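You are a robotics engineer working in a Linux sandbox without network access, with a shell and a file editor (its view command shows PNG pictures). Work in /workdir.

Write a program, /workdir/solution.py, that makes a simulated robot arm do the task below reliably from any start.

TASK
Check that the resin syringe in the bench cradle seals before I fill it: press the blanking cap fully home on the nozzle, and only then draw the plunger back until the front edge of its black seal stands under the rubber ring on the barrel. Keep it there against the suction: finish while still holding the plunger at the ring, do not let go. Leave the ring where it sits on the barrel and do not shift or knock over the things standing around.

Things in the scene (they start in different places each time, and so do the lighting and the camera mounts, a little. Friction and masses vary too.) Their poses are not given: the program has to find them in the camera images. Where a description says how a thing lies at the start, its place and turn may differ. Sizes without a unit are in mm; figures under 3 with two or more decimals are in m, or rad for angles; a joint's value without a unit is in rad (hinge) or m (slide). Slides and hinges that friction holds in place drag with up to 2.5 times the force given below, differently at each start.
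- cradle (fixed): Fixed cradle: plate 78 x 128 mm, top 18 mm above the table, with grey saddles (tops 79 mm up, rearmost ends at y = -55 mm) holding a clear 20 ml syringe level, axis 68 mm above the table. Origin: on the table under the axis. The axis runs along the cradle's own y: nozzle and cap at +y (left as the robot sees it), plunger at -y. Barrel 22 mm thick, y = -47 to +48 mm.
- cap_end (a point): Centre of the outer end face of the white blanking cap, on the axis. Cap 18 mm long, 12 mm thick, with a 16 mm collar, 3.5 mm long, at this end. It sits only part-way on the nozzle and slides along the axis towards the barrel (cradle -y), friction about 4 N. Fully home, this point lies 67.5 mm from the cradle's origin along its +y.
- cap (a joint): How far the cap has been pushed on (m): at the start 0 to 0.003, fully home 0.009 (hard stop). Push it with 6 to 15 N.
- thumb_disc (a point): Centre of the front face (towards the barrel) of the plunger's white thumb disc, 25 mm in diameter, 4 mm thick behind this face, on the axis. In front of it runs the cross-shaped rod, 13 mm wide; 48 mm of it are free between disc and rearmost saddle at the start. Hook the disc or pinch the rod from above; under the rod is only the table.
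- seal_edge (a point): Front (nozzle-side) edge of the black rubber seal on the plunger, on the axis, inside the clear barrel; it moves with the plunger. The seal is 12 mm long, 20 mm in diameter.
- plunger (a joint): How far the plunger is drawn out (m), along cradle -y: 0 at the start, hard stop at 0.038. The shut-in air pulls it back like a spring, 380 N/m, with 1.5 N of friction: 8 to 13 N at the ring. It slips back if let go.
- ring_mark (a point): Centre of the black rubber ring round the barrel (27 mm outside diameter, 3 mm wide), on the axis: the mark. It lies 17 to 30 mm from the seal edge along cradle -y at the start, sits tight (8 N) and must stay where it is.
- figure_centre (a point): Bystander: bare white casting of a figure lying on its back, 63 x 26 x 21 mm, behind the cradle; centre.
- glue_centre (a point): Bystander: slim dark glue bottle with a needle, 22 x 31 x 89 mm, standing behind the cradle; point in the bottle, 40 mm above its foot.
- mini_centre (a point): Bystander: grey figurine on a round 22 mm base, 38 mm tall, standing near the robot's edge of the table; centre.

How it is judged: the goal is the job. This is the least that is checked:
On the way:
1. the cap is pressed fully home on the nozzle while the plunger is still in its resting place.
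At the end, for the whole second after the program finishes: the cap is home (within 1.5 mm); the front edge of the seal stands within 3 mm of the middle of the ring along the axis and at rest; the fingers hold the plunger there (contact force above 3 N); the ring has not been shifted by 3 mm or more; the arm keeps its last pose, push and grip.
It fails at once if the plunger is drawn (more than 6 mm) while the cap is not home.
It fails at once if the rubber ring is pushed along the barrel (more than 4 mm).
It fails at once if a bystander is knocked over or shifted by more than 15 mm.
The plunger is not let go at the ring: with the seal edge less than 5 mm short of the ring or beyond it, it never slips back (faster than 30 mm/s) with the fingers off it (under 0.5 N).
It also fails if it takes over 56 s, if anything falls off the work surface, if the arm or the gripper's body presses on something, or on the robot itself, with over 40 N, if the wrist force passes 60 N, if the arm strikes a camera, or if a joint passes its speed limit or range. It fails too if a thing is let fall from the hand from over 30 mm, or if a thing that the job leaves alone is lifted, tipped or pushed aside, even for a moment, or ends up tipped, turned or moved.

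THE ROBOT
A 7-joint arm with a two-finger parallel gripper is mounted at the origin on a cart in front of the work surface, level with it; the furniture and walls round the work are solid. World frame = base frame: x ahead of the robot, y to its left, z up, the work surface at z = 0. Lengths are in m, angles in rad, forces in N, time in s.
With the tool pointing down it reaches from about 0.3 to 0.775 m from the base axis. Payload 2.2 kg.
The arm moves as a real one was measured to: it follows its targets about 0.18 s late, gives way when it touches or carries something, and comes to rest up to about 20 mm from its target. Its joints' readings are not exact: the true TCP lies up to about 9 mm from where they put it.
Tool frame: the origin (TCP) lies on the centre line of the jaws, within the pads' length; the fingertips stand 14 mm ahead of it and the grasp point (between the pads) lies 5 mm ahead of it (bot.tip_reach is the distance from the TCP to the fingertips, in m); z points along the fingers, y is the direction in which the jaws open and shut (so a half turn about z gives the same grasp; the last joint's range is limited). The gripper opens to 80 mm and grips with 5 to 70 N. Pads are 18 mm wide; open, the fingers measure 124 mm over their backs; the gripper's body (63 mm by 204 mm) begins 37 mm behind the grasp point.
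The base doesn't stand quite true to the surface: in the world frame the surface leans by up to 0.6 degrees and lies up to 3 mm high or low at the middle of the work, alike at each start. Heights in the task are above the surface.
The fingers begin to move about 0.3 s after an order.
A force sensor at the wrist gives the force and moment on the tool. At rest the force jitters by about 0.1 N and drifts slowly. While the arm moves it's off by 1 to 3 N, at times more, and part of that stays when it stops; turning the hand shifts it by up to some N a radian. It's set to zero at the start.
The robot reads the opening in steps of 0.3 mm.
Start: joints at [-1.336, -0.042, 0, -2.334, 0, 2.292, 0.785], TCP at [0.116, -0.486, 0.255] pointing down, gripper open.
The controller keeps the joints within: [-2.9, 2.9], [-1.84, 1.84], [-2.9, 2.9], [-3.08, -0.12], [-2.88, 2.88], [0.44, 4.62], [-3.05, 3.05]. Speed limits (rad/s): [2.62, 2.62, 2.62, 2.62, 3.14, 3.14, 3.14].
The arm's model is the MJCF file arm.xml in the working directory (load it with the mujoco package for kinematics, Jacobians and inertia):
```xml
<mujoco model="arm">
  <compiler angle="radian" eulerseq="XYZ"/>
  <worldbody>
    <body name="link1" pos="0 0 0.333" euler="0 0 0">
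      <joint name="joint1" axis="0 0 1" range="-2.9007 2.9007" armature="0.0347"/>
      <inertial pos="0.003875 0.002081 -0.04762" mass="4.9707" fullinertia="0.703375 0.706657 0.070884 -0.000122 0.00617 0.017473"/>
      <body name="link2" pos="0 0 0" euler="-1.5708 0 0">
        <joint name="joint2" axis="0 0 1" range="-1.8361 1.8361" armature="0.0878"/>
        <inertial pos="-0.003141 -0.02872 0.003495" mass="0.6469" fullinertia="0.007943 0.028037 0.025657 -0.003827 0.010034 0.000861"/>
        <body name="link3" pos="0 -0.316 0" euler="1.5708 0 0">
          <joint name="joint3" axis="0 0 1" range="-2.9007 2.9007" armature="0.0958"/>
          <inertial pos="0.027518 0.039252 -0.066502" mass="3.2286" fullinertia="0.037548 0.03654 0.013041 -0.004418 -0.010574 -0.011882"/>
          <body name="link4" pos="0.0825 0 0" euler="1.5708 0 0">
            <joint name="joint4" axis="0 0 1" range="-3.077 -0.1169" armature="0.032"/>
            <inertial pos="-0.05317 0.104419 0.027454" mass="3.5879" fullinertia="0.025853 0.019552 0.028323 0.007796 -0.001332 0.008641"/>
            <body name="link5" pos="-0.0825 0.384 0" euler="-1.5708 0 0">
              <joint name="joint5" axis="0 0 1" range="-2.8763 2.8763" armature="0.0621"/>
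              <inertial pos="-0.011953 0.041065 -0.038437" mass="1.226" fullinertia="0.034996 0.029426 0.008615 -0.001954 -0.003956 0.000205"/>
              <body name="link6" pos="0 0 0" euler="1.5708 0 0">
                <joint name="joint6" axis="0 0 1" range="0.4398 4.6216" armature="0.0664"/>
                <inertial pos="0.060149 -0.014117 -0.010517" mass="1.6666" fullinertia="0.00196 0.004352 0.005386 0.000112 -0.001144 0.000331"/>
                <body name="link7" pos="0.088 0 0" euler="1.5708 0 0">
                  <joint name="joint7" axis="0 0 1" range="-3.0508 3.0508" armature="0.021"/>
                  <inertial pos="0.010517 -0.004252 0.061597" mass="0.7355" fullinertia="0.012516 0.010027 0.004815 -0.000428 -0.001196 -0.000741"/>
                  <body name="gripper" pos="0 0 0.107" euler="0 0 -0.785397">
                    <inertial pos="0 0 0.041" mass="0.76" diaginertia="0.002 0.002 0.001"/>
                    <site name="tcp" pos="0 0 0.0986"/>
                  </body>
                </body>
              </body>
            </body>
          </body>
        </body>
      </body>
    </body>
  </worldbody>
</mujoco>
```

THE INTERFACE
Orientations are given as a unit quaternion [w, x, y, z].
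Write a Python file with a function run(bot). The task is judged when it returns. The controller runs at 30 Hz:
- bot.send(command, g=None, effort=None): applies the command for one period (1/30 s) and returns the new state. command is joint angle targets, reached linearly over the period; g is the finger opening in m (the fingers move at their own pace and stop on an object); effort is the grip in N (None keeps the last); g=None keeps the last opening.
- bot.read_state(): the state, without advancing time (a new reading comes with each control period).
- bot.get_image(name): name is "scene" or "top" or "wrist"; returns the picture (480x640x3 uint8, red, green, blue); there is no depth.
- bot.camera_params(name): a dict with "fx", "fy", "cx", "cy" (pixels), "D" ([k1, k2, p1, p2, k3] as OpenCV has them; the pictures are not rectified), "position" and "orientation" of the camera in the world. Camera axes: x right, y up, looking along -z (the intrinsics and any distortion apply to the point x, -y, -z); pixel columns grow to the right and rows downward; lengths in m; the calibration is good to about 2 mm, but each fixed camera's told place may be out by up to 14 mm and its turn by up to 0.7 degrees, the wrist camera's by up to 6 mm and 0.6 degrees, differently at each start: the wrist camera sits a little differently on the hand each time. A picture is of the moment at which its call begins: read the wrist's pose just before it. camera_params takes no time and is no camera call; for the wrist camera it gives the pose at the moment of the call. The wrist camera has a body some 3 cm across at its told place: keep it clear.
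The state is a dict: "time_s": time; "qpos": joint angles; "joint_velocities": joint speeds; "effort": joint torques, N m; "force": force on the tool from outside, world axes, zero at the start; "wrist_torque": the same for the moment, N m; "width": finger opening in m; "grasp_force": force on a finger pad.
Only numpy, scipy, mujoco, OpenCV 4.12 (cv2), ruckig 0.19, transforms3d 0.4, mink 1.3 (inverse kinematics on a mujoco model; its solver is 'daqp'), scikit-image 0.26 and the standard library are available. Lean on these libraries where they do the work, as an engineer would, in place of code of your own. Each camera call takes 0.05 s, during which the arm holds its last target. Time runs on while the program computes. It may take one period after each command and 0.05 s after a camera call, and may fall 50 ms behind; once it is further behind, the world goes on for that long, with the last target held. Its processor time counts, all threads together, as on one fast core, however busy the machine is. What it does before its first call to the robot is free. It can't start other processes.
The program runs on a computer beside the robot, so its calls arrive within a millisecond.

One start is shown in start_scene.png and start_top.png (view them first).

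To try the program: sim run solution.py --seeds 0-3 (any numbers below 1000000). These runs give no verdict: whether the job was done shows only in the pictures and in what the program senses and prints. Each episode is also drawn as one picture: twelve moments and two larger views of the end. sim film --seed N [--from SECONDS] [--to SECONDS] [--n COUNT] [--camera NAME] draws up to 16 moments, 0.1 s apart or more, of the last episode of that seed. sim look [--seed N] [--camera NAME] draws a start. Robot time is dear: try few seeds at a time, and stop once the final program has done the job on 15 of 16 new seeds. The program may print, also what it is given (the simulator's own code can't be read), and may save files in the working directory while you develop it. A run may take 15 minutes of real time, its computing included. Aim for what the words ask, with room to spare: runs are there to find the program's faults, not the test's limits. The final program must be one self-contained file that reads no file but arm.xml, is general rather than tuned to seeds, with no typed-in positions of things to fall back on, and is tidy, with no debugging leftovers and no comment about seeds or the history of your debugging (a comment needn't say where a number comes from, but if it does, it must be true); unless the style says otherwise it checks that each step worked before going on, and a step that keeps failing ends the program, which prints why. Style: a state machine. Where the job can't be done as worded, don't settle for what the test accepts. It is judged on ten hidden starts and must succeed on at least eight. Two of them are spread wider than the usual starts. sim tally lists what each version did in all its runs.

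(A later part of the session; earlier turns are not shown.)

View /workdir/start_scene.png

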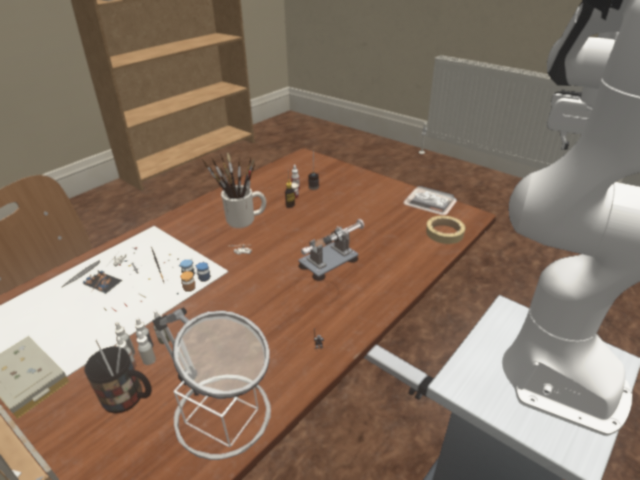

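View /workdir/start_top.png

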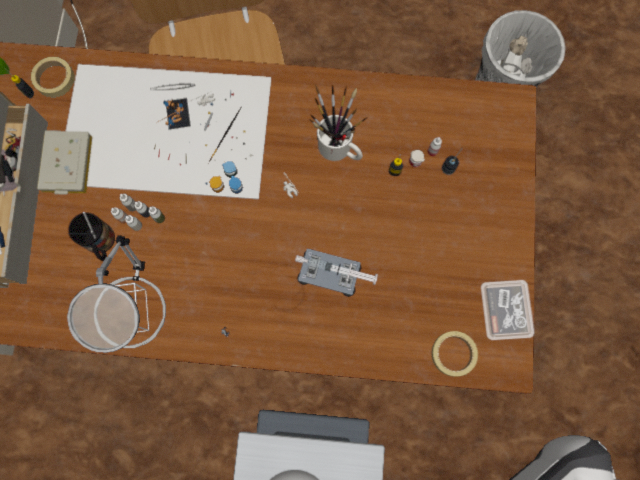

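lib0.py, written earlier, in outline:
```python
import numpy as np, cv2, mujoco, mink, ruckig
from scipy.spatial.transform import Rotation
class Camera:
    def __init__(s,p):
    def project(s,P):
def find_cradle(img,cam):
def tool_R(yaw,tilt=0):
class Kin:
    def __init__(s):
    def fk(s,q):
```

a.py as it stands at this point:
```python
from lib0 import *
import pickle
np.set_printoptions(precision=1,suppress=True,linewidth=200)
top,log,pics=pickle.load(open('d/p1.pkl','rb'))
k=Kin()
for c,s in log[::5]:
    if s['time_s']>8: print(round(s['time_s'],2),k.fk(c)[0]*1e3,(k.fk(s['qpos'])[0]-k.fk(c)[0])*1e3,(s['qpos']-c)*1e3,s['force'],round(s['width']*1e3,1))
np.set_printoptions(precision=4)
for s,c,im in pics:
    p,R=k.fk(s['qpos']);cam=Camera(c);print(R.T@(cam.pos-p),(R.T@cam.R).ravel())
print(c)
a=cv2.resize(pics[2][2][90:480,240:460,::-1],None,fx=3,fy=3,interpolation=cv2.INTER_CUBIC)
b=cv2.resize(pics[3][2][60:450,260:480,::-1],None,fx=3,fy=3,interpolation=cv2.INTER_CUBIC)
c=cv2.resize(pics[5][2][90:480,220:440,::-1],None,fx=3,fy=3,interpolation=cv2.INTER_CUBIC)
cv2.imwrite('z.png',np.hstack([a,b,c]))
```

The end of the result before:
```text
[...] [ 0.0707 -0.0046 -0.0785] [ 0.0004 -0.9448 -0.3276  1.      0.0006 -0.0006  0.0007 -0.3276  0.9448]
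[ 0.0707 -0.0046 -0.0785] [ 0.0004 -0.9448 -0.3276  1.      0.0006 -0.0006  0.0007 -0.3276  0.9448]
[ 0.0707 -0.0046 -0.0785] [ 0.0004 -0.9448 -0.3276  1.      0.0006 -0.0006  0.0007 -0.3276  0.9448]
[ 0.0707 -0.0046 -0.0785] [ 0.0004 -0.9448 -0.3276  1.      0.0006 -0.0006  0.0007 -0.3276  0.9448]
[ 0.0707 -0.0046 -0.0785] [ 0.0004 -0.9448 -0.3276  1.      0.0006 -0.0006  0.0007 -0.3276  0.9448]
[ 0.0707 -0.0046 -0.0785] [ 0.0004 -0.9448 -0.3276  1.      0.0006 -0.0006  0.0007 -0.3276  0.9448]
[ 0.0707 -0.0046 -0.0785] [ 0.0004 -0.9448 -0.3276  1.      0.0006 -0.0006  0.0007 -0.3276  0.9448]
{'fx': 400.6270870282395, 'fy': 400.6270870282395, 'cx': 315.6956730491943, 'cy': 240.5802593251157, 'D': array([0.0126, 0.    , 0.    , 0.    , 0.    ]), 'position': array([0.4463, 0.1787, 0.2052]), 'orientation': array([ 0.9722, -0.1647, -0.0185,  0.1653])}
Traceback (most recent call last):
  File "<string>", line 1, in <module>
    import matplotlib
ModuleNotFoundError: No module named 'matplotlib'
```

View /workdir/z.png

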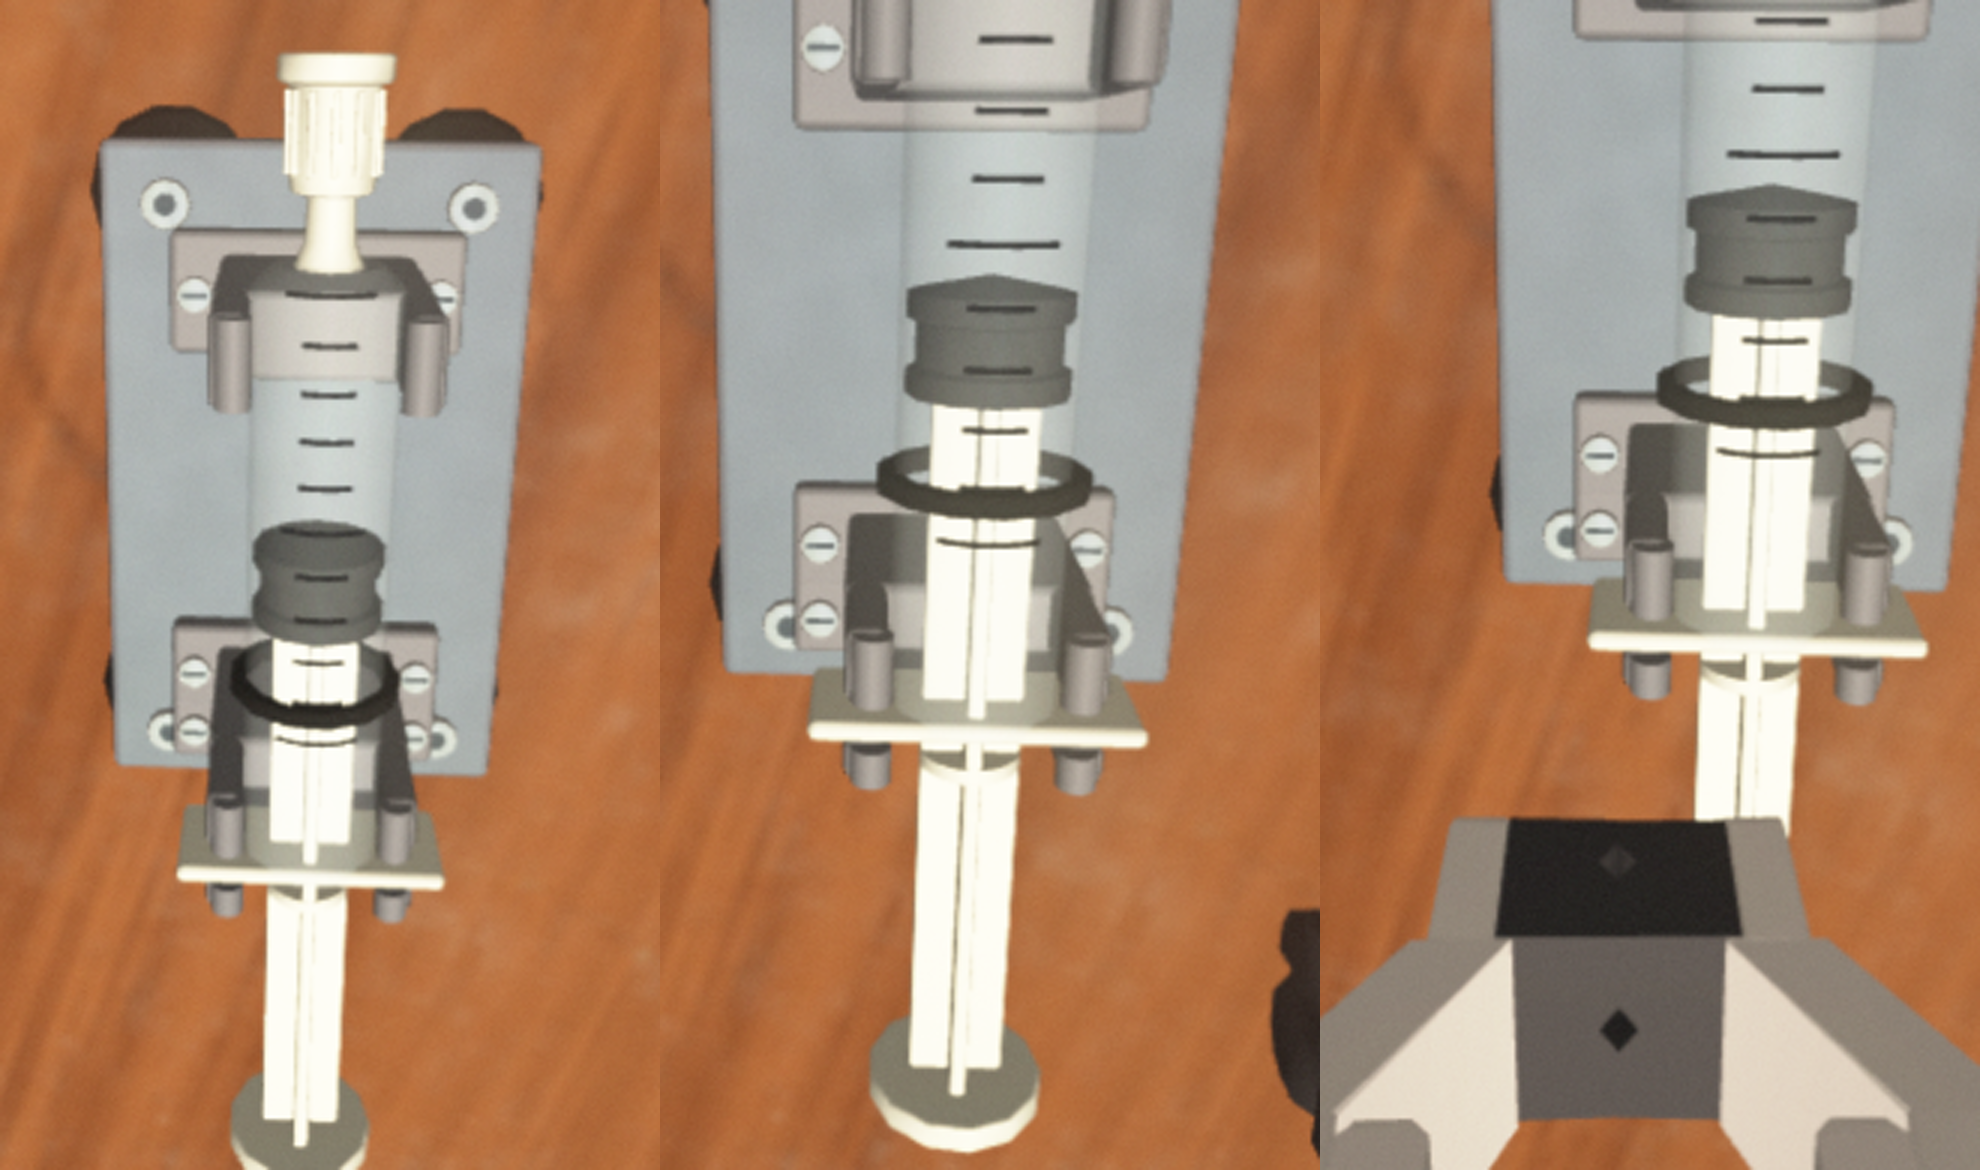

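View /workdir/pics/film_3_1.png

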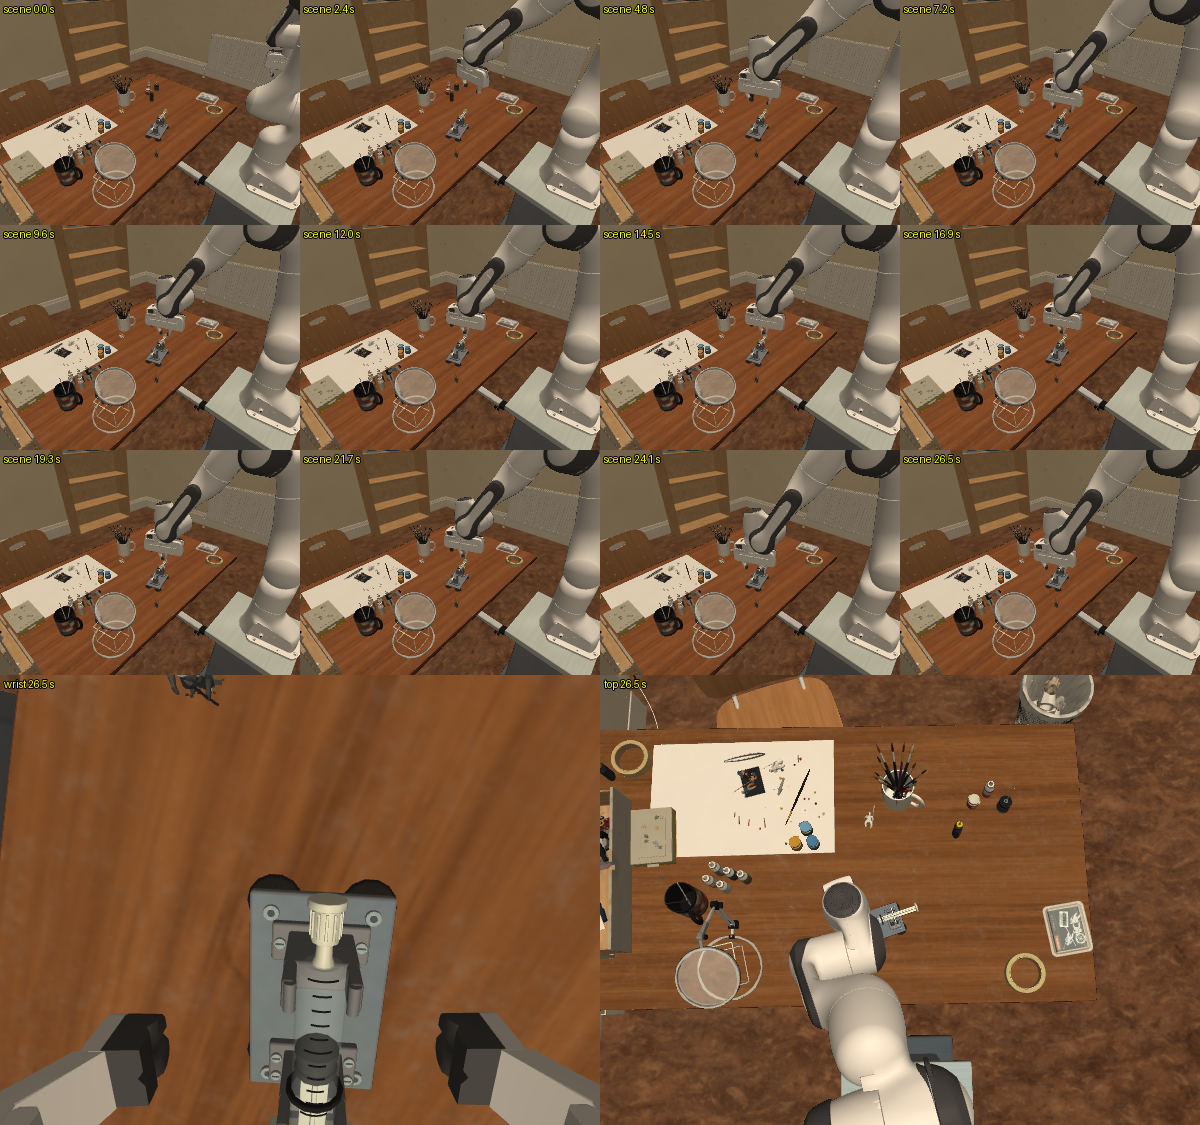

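```bash
cd /workdir; for s in $(seq 10 21); do sim look --seed $s --camera wrist >/dev/null; cp pics/look_$s.png d/lw_$s.png; sim look --seed $s --camera top >/dev/null; cp pics/look_$s.png d/lt_$s.png; done; python -c "
import cv2,numpy as np
a=[cv2.imread(f'd/lw_{i}.png')[320:] for i in range(10,22)]
b=[cv2.imread(f'd/lt_{i}.png')[80:380,60:540] for i in range(10,22)]
cv2.imwrite('z.png',np.vstack([np.hstack(a[i:i+3]) for i in range(0,12,3)]))
cv2.imwrite('z2.png',np.vstack([np.hstack(b[i:i+4]) for i in range(0,12,4)]))"
```

View /workdir/z.png

View /workdir/z2.png

```text
cp: cannot stat 'pics/look_10.png': No such file or directory
cp: cannot stat 'pics/look_10.png': No such file or directory
cp: cannot stat 'pics/look_11.png': No such file or directory
cp: cannot stat 'pics/look_11.png': No such file or directory
cp: cannot stat 'pics/look_12.png': No such file or directory
cp: cannot stat 'pics/look_12.png': No such file or directory
cp: cannot stat 'pics/look_13.png': No such file or directory
cp: cannot stat 'pics/look_13.png': No such file or directory
cp: cannot stat 'pics/look_14.png': No such file or directory
cp: cannot stat 'pics/look_14.png': No such file or directory
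cp: cannot stat 'pics/look_15.png': No such file or directory
[ WARN:0@0.022] global loadsave.cpp:275 findDecoder imread_('d/lw_10.png'): can't open/read file: check file path/integrity
Traceback (most recent call last):
  File "<string>", line 3, in <module>
    a=[cv2.imread(f'd/lw_{i}.png')[320:] for i in range(10,22)]
       ~~~~~~~~~~~~~~~~~~~~~~~~~~~^^^^^^
TypeError: 'NoneType' object is not subscriptable
```

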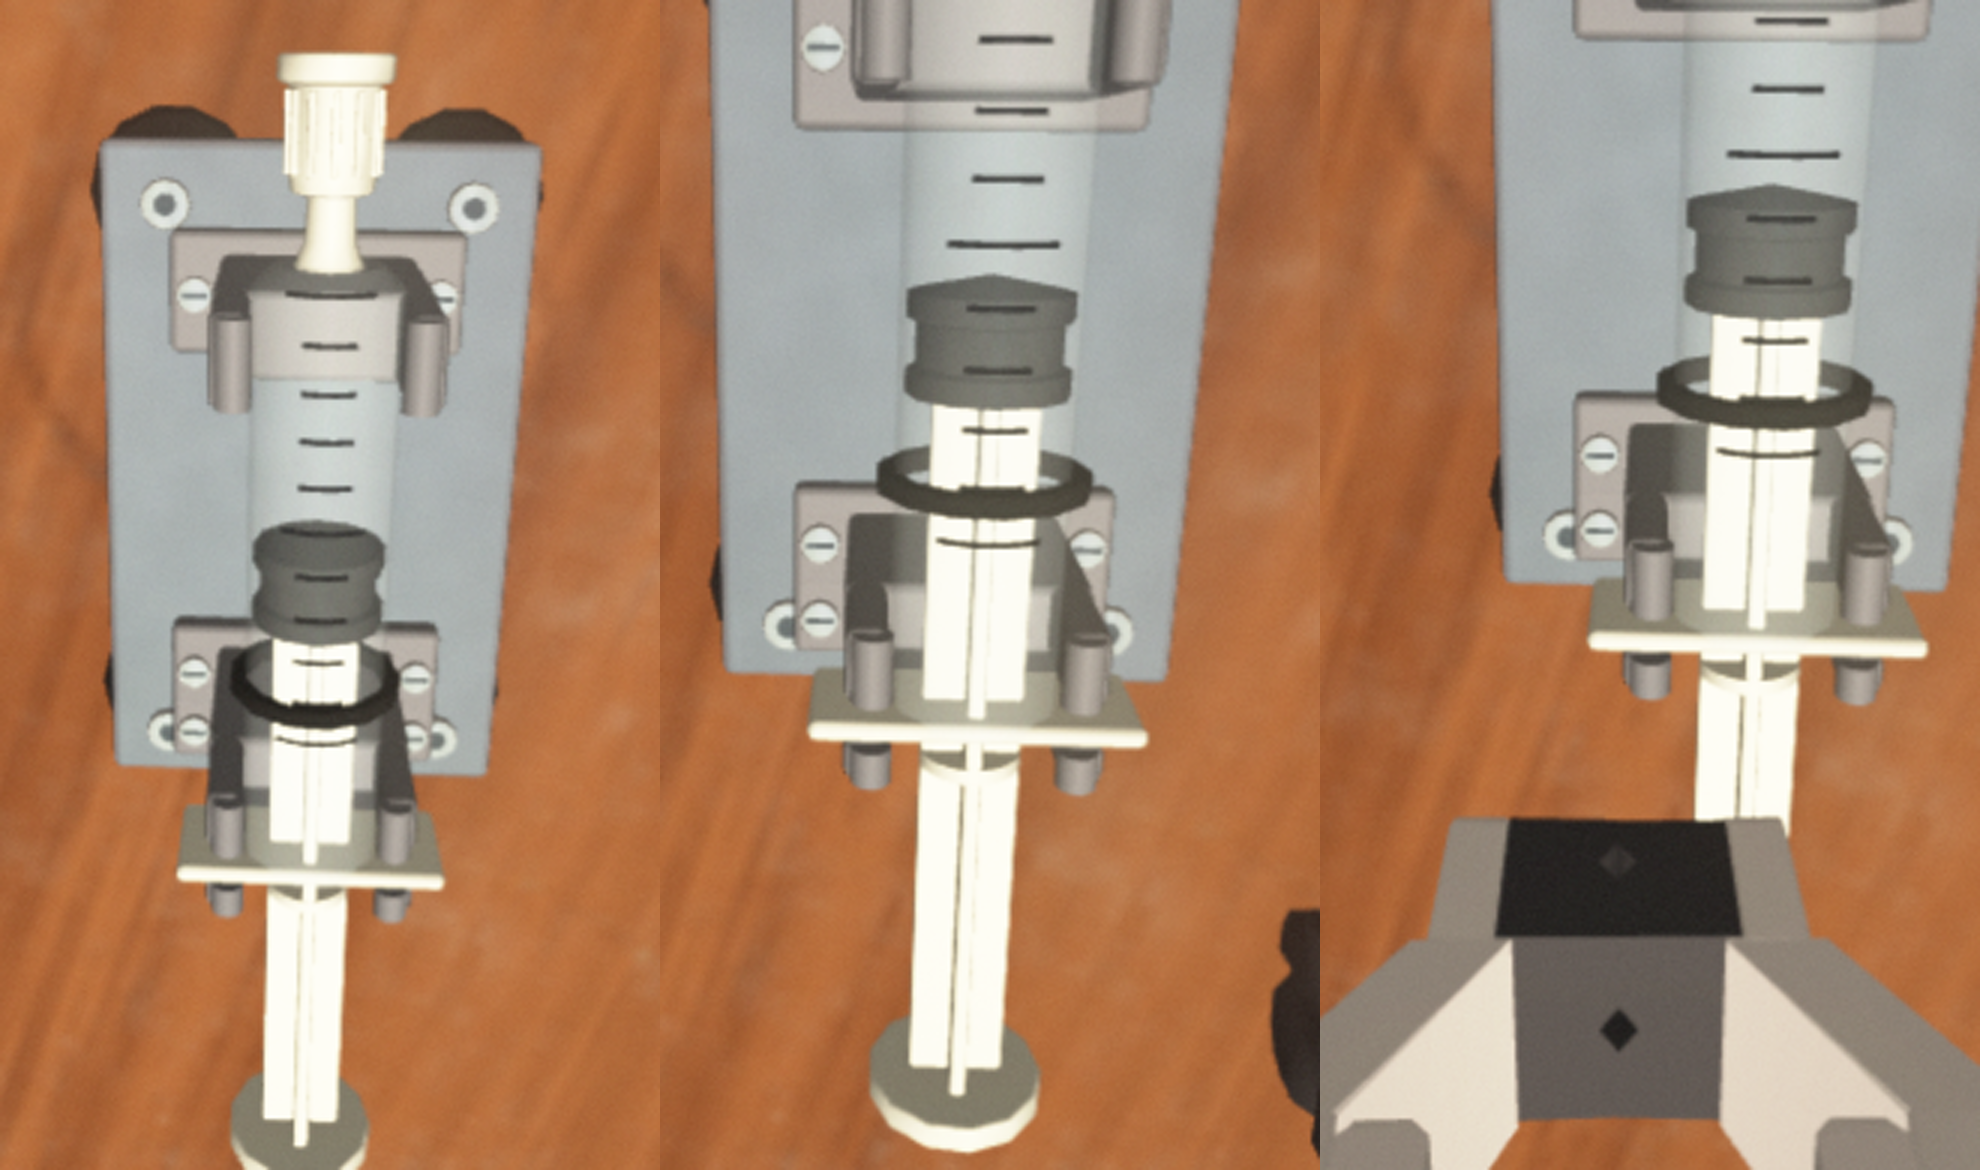

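```text
The path /workdir/z2.png does not exist. Please provide a valid path.
```

```bash
cd /workdir; rm d/l[wt]_*; ls pics; python -c "
import cv2,numpy as np,glob,shutil
f=sorted(glob.glob('pics/look_*'),key=lambda s:int(s[10:-4]))[-24:]
for i in range(12): shutil.copy(f[2*i],f'd/lw_{10+i}.png');shutil.copy(f[2*i+1],f'd/lt_{10+i}.png')
a=[cv2.imread(f'd/lw_{i}.png')[320:] for i in range(10,22)]
b=[cv2.imread(f'd/lt_{i}.png')[80:380,60:540] for i in range(10,22)]
cv2.imwrite('z.png',np.vstack([np.hstack(a[i:i+3]) for i in range(0,12,3)]))
cv2.imwrite('z2.png',np.vstack([np.hstack(b[i:i+4]) for i in range(0,12,4)]))"
```

View /workdir/z.png

View /workdir/z2.png

```text
film_3_1.png
look_1.png
look_10.png
look_11.png
look_12.png
look_13.png
look_14.png
look_15.png
look_16.png
look_17.png
look_18.png
look_19.png
look_2.png
look_20.png
look_21.png
look_22.png
look_23.png
look_24.png
look_25.png
look_26.png
look_27.png
look_3.png
look_4.png
look_5.png
look_6.png
look_7.png
look_8.png
look_9.png
```

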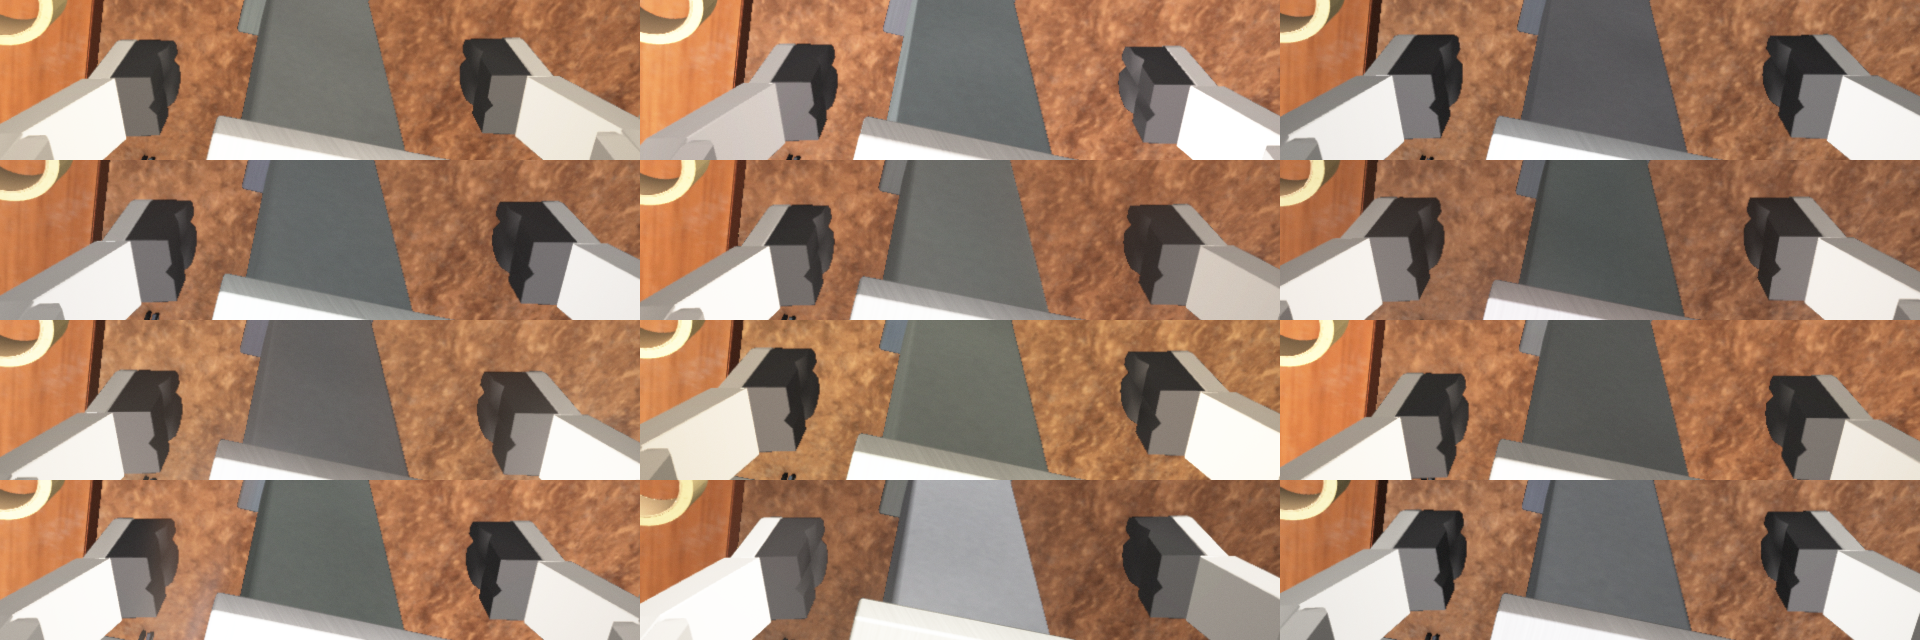

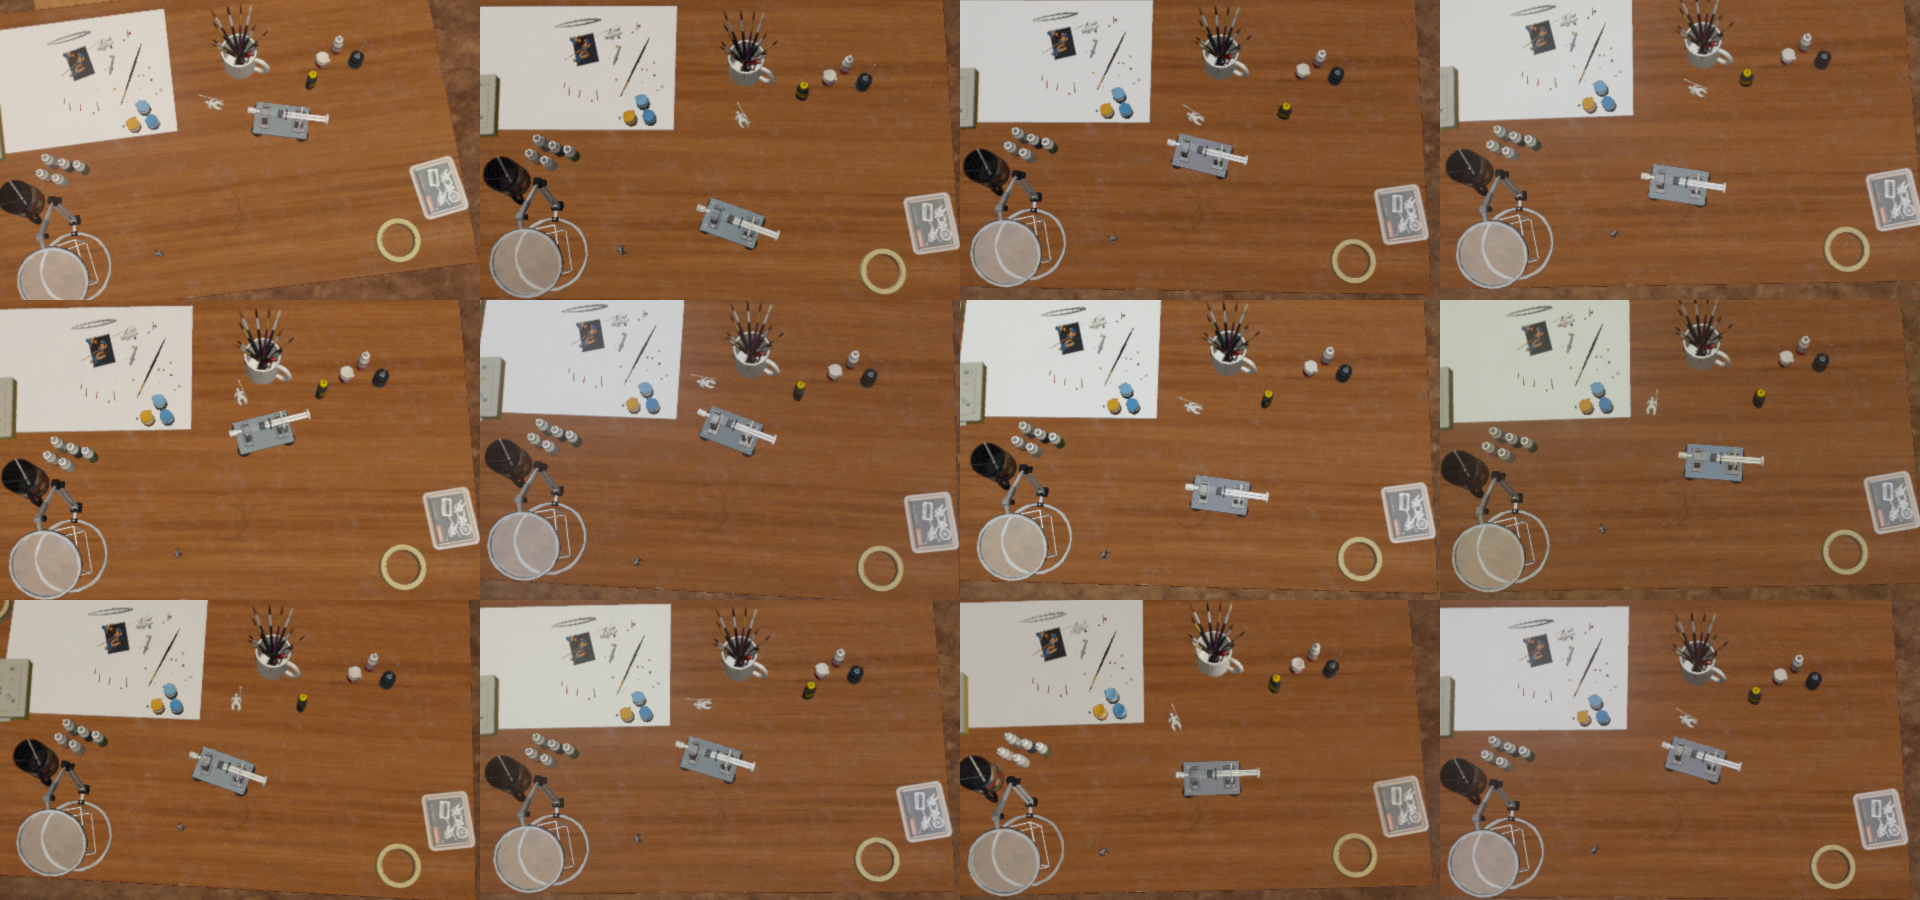

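```bash
cd /workdir; cat > a.py <<'E'
from lib0 import *
import pickle
np.set_printoptions(precision=3,suppress=True,linewidth=200)
s,o=pickle.load(open('d/p0.pkl','rb'))
out=[]
for n in ('scene','top'):
    cam=Camera(o[n][0]);im=o[n][1][...,::-1].copy()
    c=cam.project(np.array([.8,0.02,.1])).astype(int);print(c-75)
    out.append(cv2.resize(im[c[1]-75:c[1]+75,c[0]-75:c[0]+75],None,fx=6,fy=6,interpolation=cv2.INTER_CUBIC))
cv2.imwrite('z.png',np.hstack(out))
top,log,pics=pickle.load(open('d/p1.pkl','rb'))
k=Kin();m,d=k.m,k.d
A=[];b=[];A0=[]
for (c,s) in log:
    if np.abs(s['joint_velocities']).max()<0.003:
        d.qpos[:]=s['qpos'];mujoco.mj_forward(m,d);jp=np.zeros((3,7));jr=jp.copy();mujoco.mj_jacSite(m,d,jp,jr,0)
        e=c-s['qpos'];K=750*jp.T@jp+15*jr.T@jr+np.diag([40,30,50,25,35,25,10])
        A.append(np.r_[s['time_s'],s['effort']-d.qfrc_bias,K@e])
print(np.array(A)[::15])
E
python a.py
```

View /workdir/z.png

```text
[157 119]
[246  70]
[[ 0.133 -0.192 -0.25  -0.199  0.274  0.003  0.018  0.026  0.007  0.001  0.006 -0.001  0.     0.    -0.001]
 [ 3.933  0.09  -0.968 -0.236  0.039 -0.267  0.503 -0.509 -0.128 -1.151 -0.454  0.689 -0.303  0.7   -0.538]
 [ 5.75  -1.091 -1.141 -0.586  0.211 -0.233  0.507 -0.509 -1.85  -1.632 -1.409  1.14  -0.37   0.787 -0.537]
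 [ 6.25  -1.095 -1.129 -0.585  0.212 -0.231  0.505 -0.501 -1.849 -1.632 -1.409  1.14  -0.37   0.786 -0.537]
 [ 8.067 -0.873 -0.695 -0.331  1.81  -0.237  0.51  -0.507 -1.435 -1.844 -0.976  4.041 -0.317  1.498 -0.537]
 [ 8.567 -0.87  -0.7   -0.335  1.813 -0.232  0.516 -0.519 -1.435 -1.844 -0.976  4.041 -0.317  1.498 -0.537]
 [ 9.117 -0.875 -0.694 -0.327  1.804 -0.236  0.5   -0.516 -1.435 -1.843 -0.975  4.04  -0.317  1.498 -0.537]
 [ 9.617 -0.875 -0.705 -0.34   1.814 -0.242  0.508 -0.504 -1.434 -1.841 -0.975  4.038 -0.317  1.497 -0.537]
 [10.167 -0.874 -0.697 -0.329  1.806 -0.236  0.512 -0.512 -1.435 -1.844 -0.976  4.041 -0.317  1.498 -0.537]
 [10.667 -0.87  -0.707 -0.334  1.799 -0.233  0.517 -0.502 -1.436 -1.844 -0.977  4.041 -0.317  1.498 -0.537]
 [11.217 -0.982 -0.688 -0.412  1.829 -0.236  0.502 -0.513 -1.791 -1.864 -1.285  4.157 -0.335  1.53  -0.552]
 [12.95  -1.157 -0.567 -0.551  1.835 -0.227  0.252 -0.511 -1.887 -1.657 -1.381  3.912 -0.331  1.189 -0.538]
 [13.45  -0.367 -0.596  0.017  1.604 -0.246  0.244 -0.446 -0.081 -1.551  0.198  3.329 -0.237  1.03  -0.459]
 [14.817  0.244 -0.731  0.375  0.333  0.048  0.185  0.246  0.64  -1.156  0.788  1.141  0.14   0.432  0.215]
 [15.317  0.234 -0.709  0.37   0.632  0.051  0.187  0.237  0.619 -1.326  0.77   2.046  0.139  0.678  0.214]
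 [16.783  0.122 -0.648  0.294  1.839  0.037 -0.338  0.239  0.454 -1.699  0.635  3.562  0.131  0.431  0.206]
 [17.283  0.126 -0.667  0.299  1.639  0.053 -0.349  0.237  0.472 -1.579  0.651  2.876  0.132  0.245  0.207]
 [18.783  0.244 -2.881  0.391 -0.166  0.052  0.223  0.232  0.664 -3.986  0.819  0.427  0.143  0.119  0.216]
 [20.55   0.258 -2.786  0.389 -0.161  0.039 -0.603  0.251  0.659 -3.738  0.801 -0.136  0.149 -0.987  0.216]
 [21.05   0.239 -2.852  0.387 -0.11   0.046 -0.58   0.244  0.661 -3.798  0.804 -0.021  0.149 -0.94   0.216]
 [22.85   0.248 -0.707  0.371  0.018  0.047  0.546  0.238  0.642 -0.993  0.79   0.761  0.144  0.773  0.215]
 [24.617 -0.298 -2.782 -0.074 -0.249  0.208  0.504  0.506 -0.203 -3.812  0.016  0.477  0.26   0.467  0.484]
 [25.117 -0.299 -2.78  -0.074 -0.25   0.213  0.499  0.509 -0.203 -3.815  0.017  0.482  0.259  0.468  0.483]]
```

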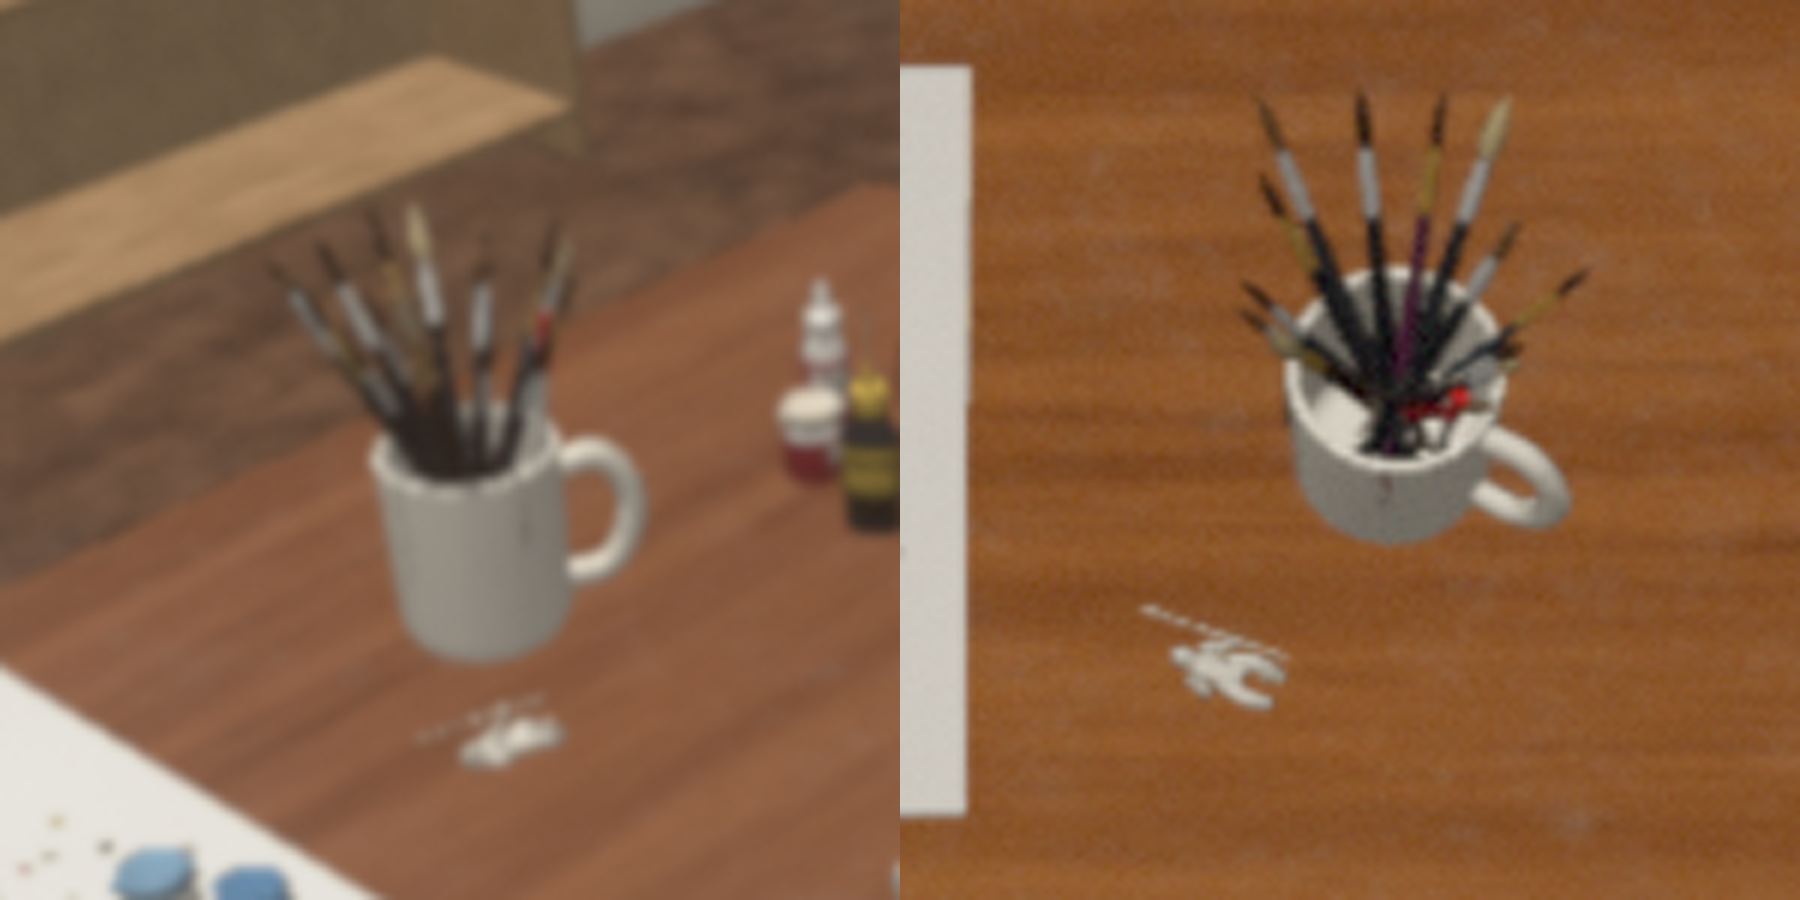

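```bash
cd /workdir; cat > a.py <<'E'
from lib0 import *
import pickle
from scipy.optimize import least_squares as ls
np.set_printoptions(precision=3,suppress=True,linewidth=200)
s,o=pickle.load(open('d/p0.pkl','rb'))
cs,ct=Camera(o['scene'][0]),Camera(o['top'][0])
def tri(a,b):
    a=np.array(a)/6+[157,119];b=(np.array(b)-[900,0])/6+[246,70]
    r=ls(lambda P:np.r_[cs.project(P)-a,ct.project(P)-b],[.8,0,.1]);return r.x,r.fun
print('rim',tri((465,445),(1395,368)));print('fat tip',tri((413,205),(1508,98)));print('red',tri((543,322),(1460,398)))
for z in (.15,.2):
  print(ls(lambda P:ct.project(np.r_[P,z])-((np.array([1385,450])-[900,0])/6+[246,70]),[.8,0]).x)
for i in range(10,22): print(i,np.array(find_cradle(cv2.imread(f'd/lt_{i}.png')[...,::-1].copy(),ct)))
E
python a.py
```

```text
rim (array([ 0.835, -0.001,  0.083]), array([-3.594, -0.575,  2.155,  2.215]))
fat tip (array([ 0.903, -0.041,  0.167]), array([-3.858, -0.655,  2.222,  2.192]))
red (array([ 0.796, -0.023,  0.148]), array([-3.777, -0.595,  2.196,  2.317]))
[0.781 0.009]
[0.761 0.01 ]
10 [ 0.828  0.698 -0.024 -0.157]
11 [ 0.832  0.458  0.046 -0.367]
12 [ 0.824  0.614  0.068 -0.262]
13 [ 0.795  0.546  0.076 -0.157]
14 [0.82  0.67  0.018 0.262]
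15 [ 0.78   0.674  0.046 -0.367]
16 [ 0.835  0.522  0.026 -0.157]
17 [ 0.763  0.598 -0.006 -0.105]
18 [ 0.847  0.58   0.11  -0.367]
19 [ 0.814  0.606  0.094 -0.314]
20 [0.827 0.562 0.046 0.052]
21 [ 0.801  0.604  0.036 -0.314]
```

```bash
cd /workdir; cat > v.py <<'E'
from lib0 import *
import pickle
from scipy.optimize import least_squares
from scipy.ndimage import gaussian_filter1d
np.set_printoptions(precision=2,suppress=True,linewidth=200)
def sample(img,uv): return cv2.remap(img,uv.astype(np.float32),None,cv2.INTER_LINEAR,borderValue=np.nan)
def outline():
    P=[];N=[]
    for s in (-1,1):
        for y in np.arange(-60,61,4): P.append((39*s,y,-50));N.append((s,0,0))
        for x in np.arange(14,37,2):
            for e in (-1,1): P.append((x*s,64*e,-50));N.append((0,e,0))
    return np.array(P)*1e-3,np.array(N,float)
def fit(img,cam,R,t,reaches=(25,8,3)):
    P,N=outline(); blue=img[...,2].astype(np.float32);R0=R
    x=np.r_[0,0,0,t]
    def pr(x,P): return cam.project(P@(R0@Rotation.from_rotvec(x[:3]).as_matrix()).T+x[3:])
    for reach in reaches:
        uv=pr(x,P);tg=pr(x,P+1e-3*np.cross(N,[0,0,1]))-uv
        n=tg[:,::-1]*[1,-1];n/=np.linalg.norm(n,axis=1,keepdims=True);n*=np.sign(((pr(x,P+1e-3*N)-uv)*n).sum(1))[:,None]
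        s=np.arange(-reach-3,reach+3.1,.25)
        g=-gaussian_filter1d(sample(blue,uv[:,None]+s[None,:,None]*n[:,None]),2,axis=1,order=1)[:,12:-12]*4;s=s[12:-12]
        g=np.nan_to_num(g);ok=g.max(1)>12
        e=uv+s[g.argmax(1)][:,None]*n
        f=lambda x:np.r_[((pr(x,P[ok])-e[ok])*n[ok]).sum(1),x[:2]/0.02]
        r=least_squares(f,x,loss='cauchy',f_scale=reach/6,x_scale=[1,1,1,.1,.1,.1]);x=r.x
    print('inl',(abs(r.fun)<.7).sum(),len(P),np.median(abs(r.fun)),np.degrees(x[:3]),x[3:]*1e3)
    return R0@Rotation.from_rotvec(x[:3]).as_matrix(),x[3:]
if __name__=='__main__':
  top,log,pics=pickle.load(open('d/p1.pkl','rb'))
  out=[]
  for s,c,im in pics[1:]:
    cam=Camera(c)
    R,t=fit(im,cam,Rotation.from_euler('z',.314).as_matrix(),np.array([.478,.084,.068]),(40,12,4,3))
    print('  cam',R.T@(cam.pos-t)*1e3)
    ys=np.arange(85,-115,-.2);xs=np.arange(-20,20,.2)
    for r in (10,):
        Y,X=np.meshgrid(ys,xs,indexing='ij');Z=np.sqrt(np.maximum(r*r-X*X,0))
        o=cv2.remap(im,cam.project(np.stack([X,Y,Z],-1)*1e-3@R.T+t).astype(np.float32),None,1)
        for y in range(-110,85,10): cv2.line(o,(0,(85-y)*5),(20,(85-y)*5),(0,255,0));cv2.putText(o,str(y),(0,(85-y)*5),0,.4,(0,255,0))
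        cv2.line(o,(100,0),(100,1000),(255,0,0))
        out.append(o[...,::-1])
  cv2.imwrite('z.png',np.hstack(out))
E
python v.py
```

View /workdir/z.png

```text
inl 102 110 0.08188870921095437 [-0.94 -1.05 -1.52] [494.37  62.25  66.8 ]
  cam [ -8.87  83.62 241.57]
inl 65 110 0.2103620657701325 [-0.19 13.32 -1.52] [503.57  76.02  75.12]
  cam [-62.34  69.14 150.77]
inl 56 110 0.20680675181896355 [-0.38 -2.25 -1.51] [483.25  95.12  66.68]
  cam [-11.28  -9.1  145.28]
inl 56 110 0.18428925373020372 [-0.3  -2.38 -1.49] [483.14  94.97  66.67]
  cam [-10.8   -8.76 145.33]
inl 56 110 0.15574551582562807 [-0.29 -2.27 -1.49] [483.25  95.    66.68]
  cam [-11.19  -8.74 145.3 ]
inl 58 110 0.03125398746061468 [-0.82 -1.33 -1.49] [482.03  95.36  67.53]
  cam [ -7.29  88.12 139.16]
```

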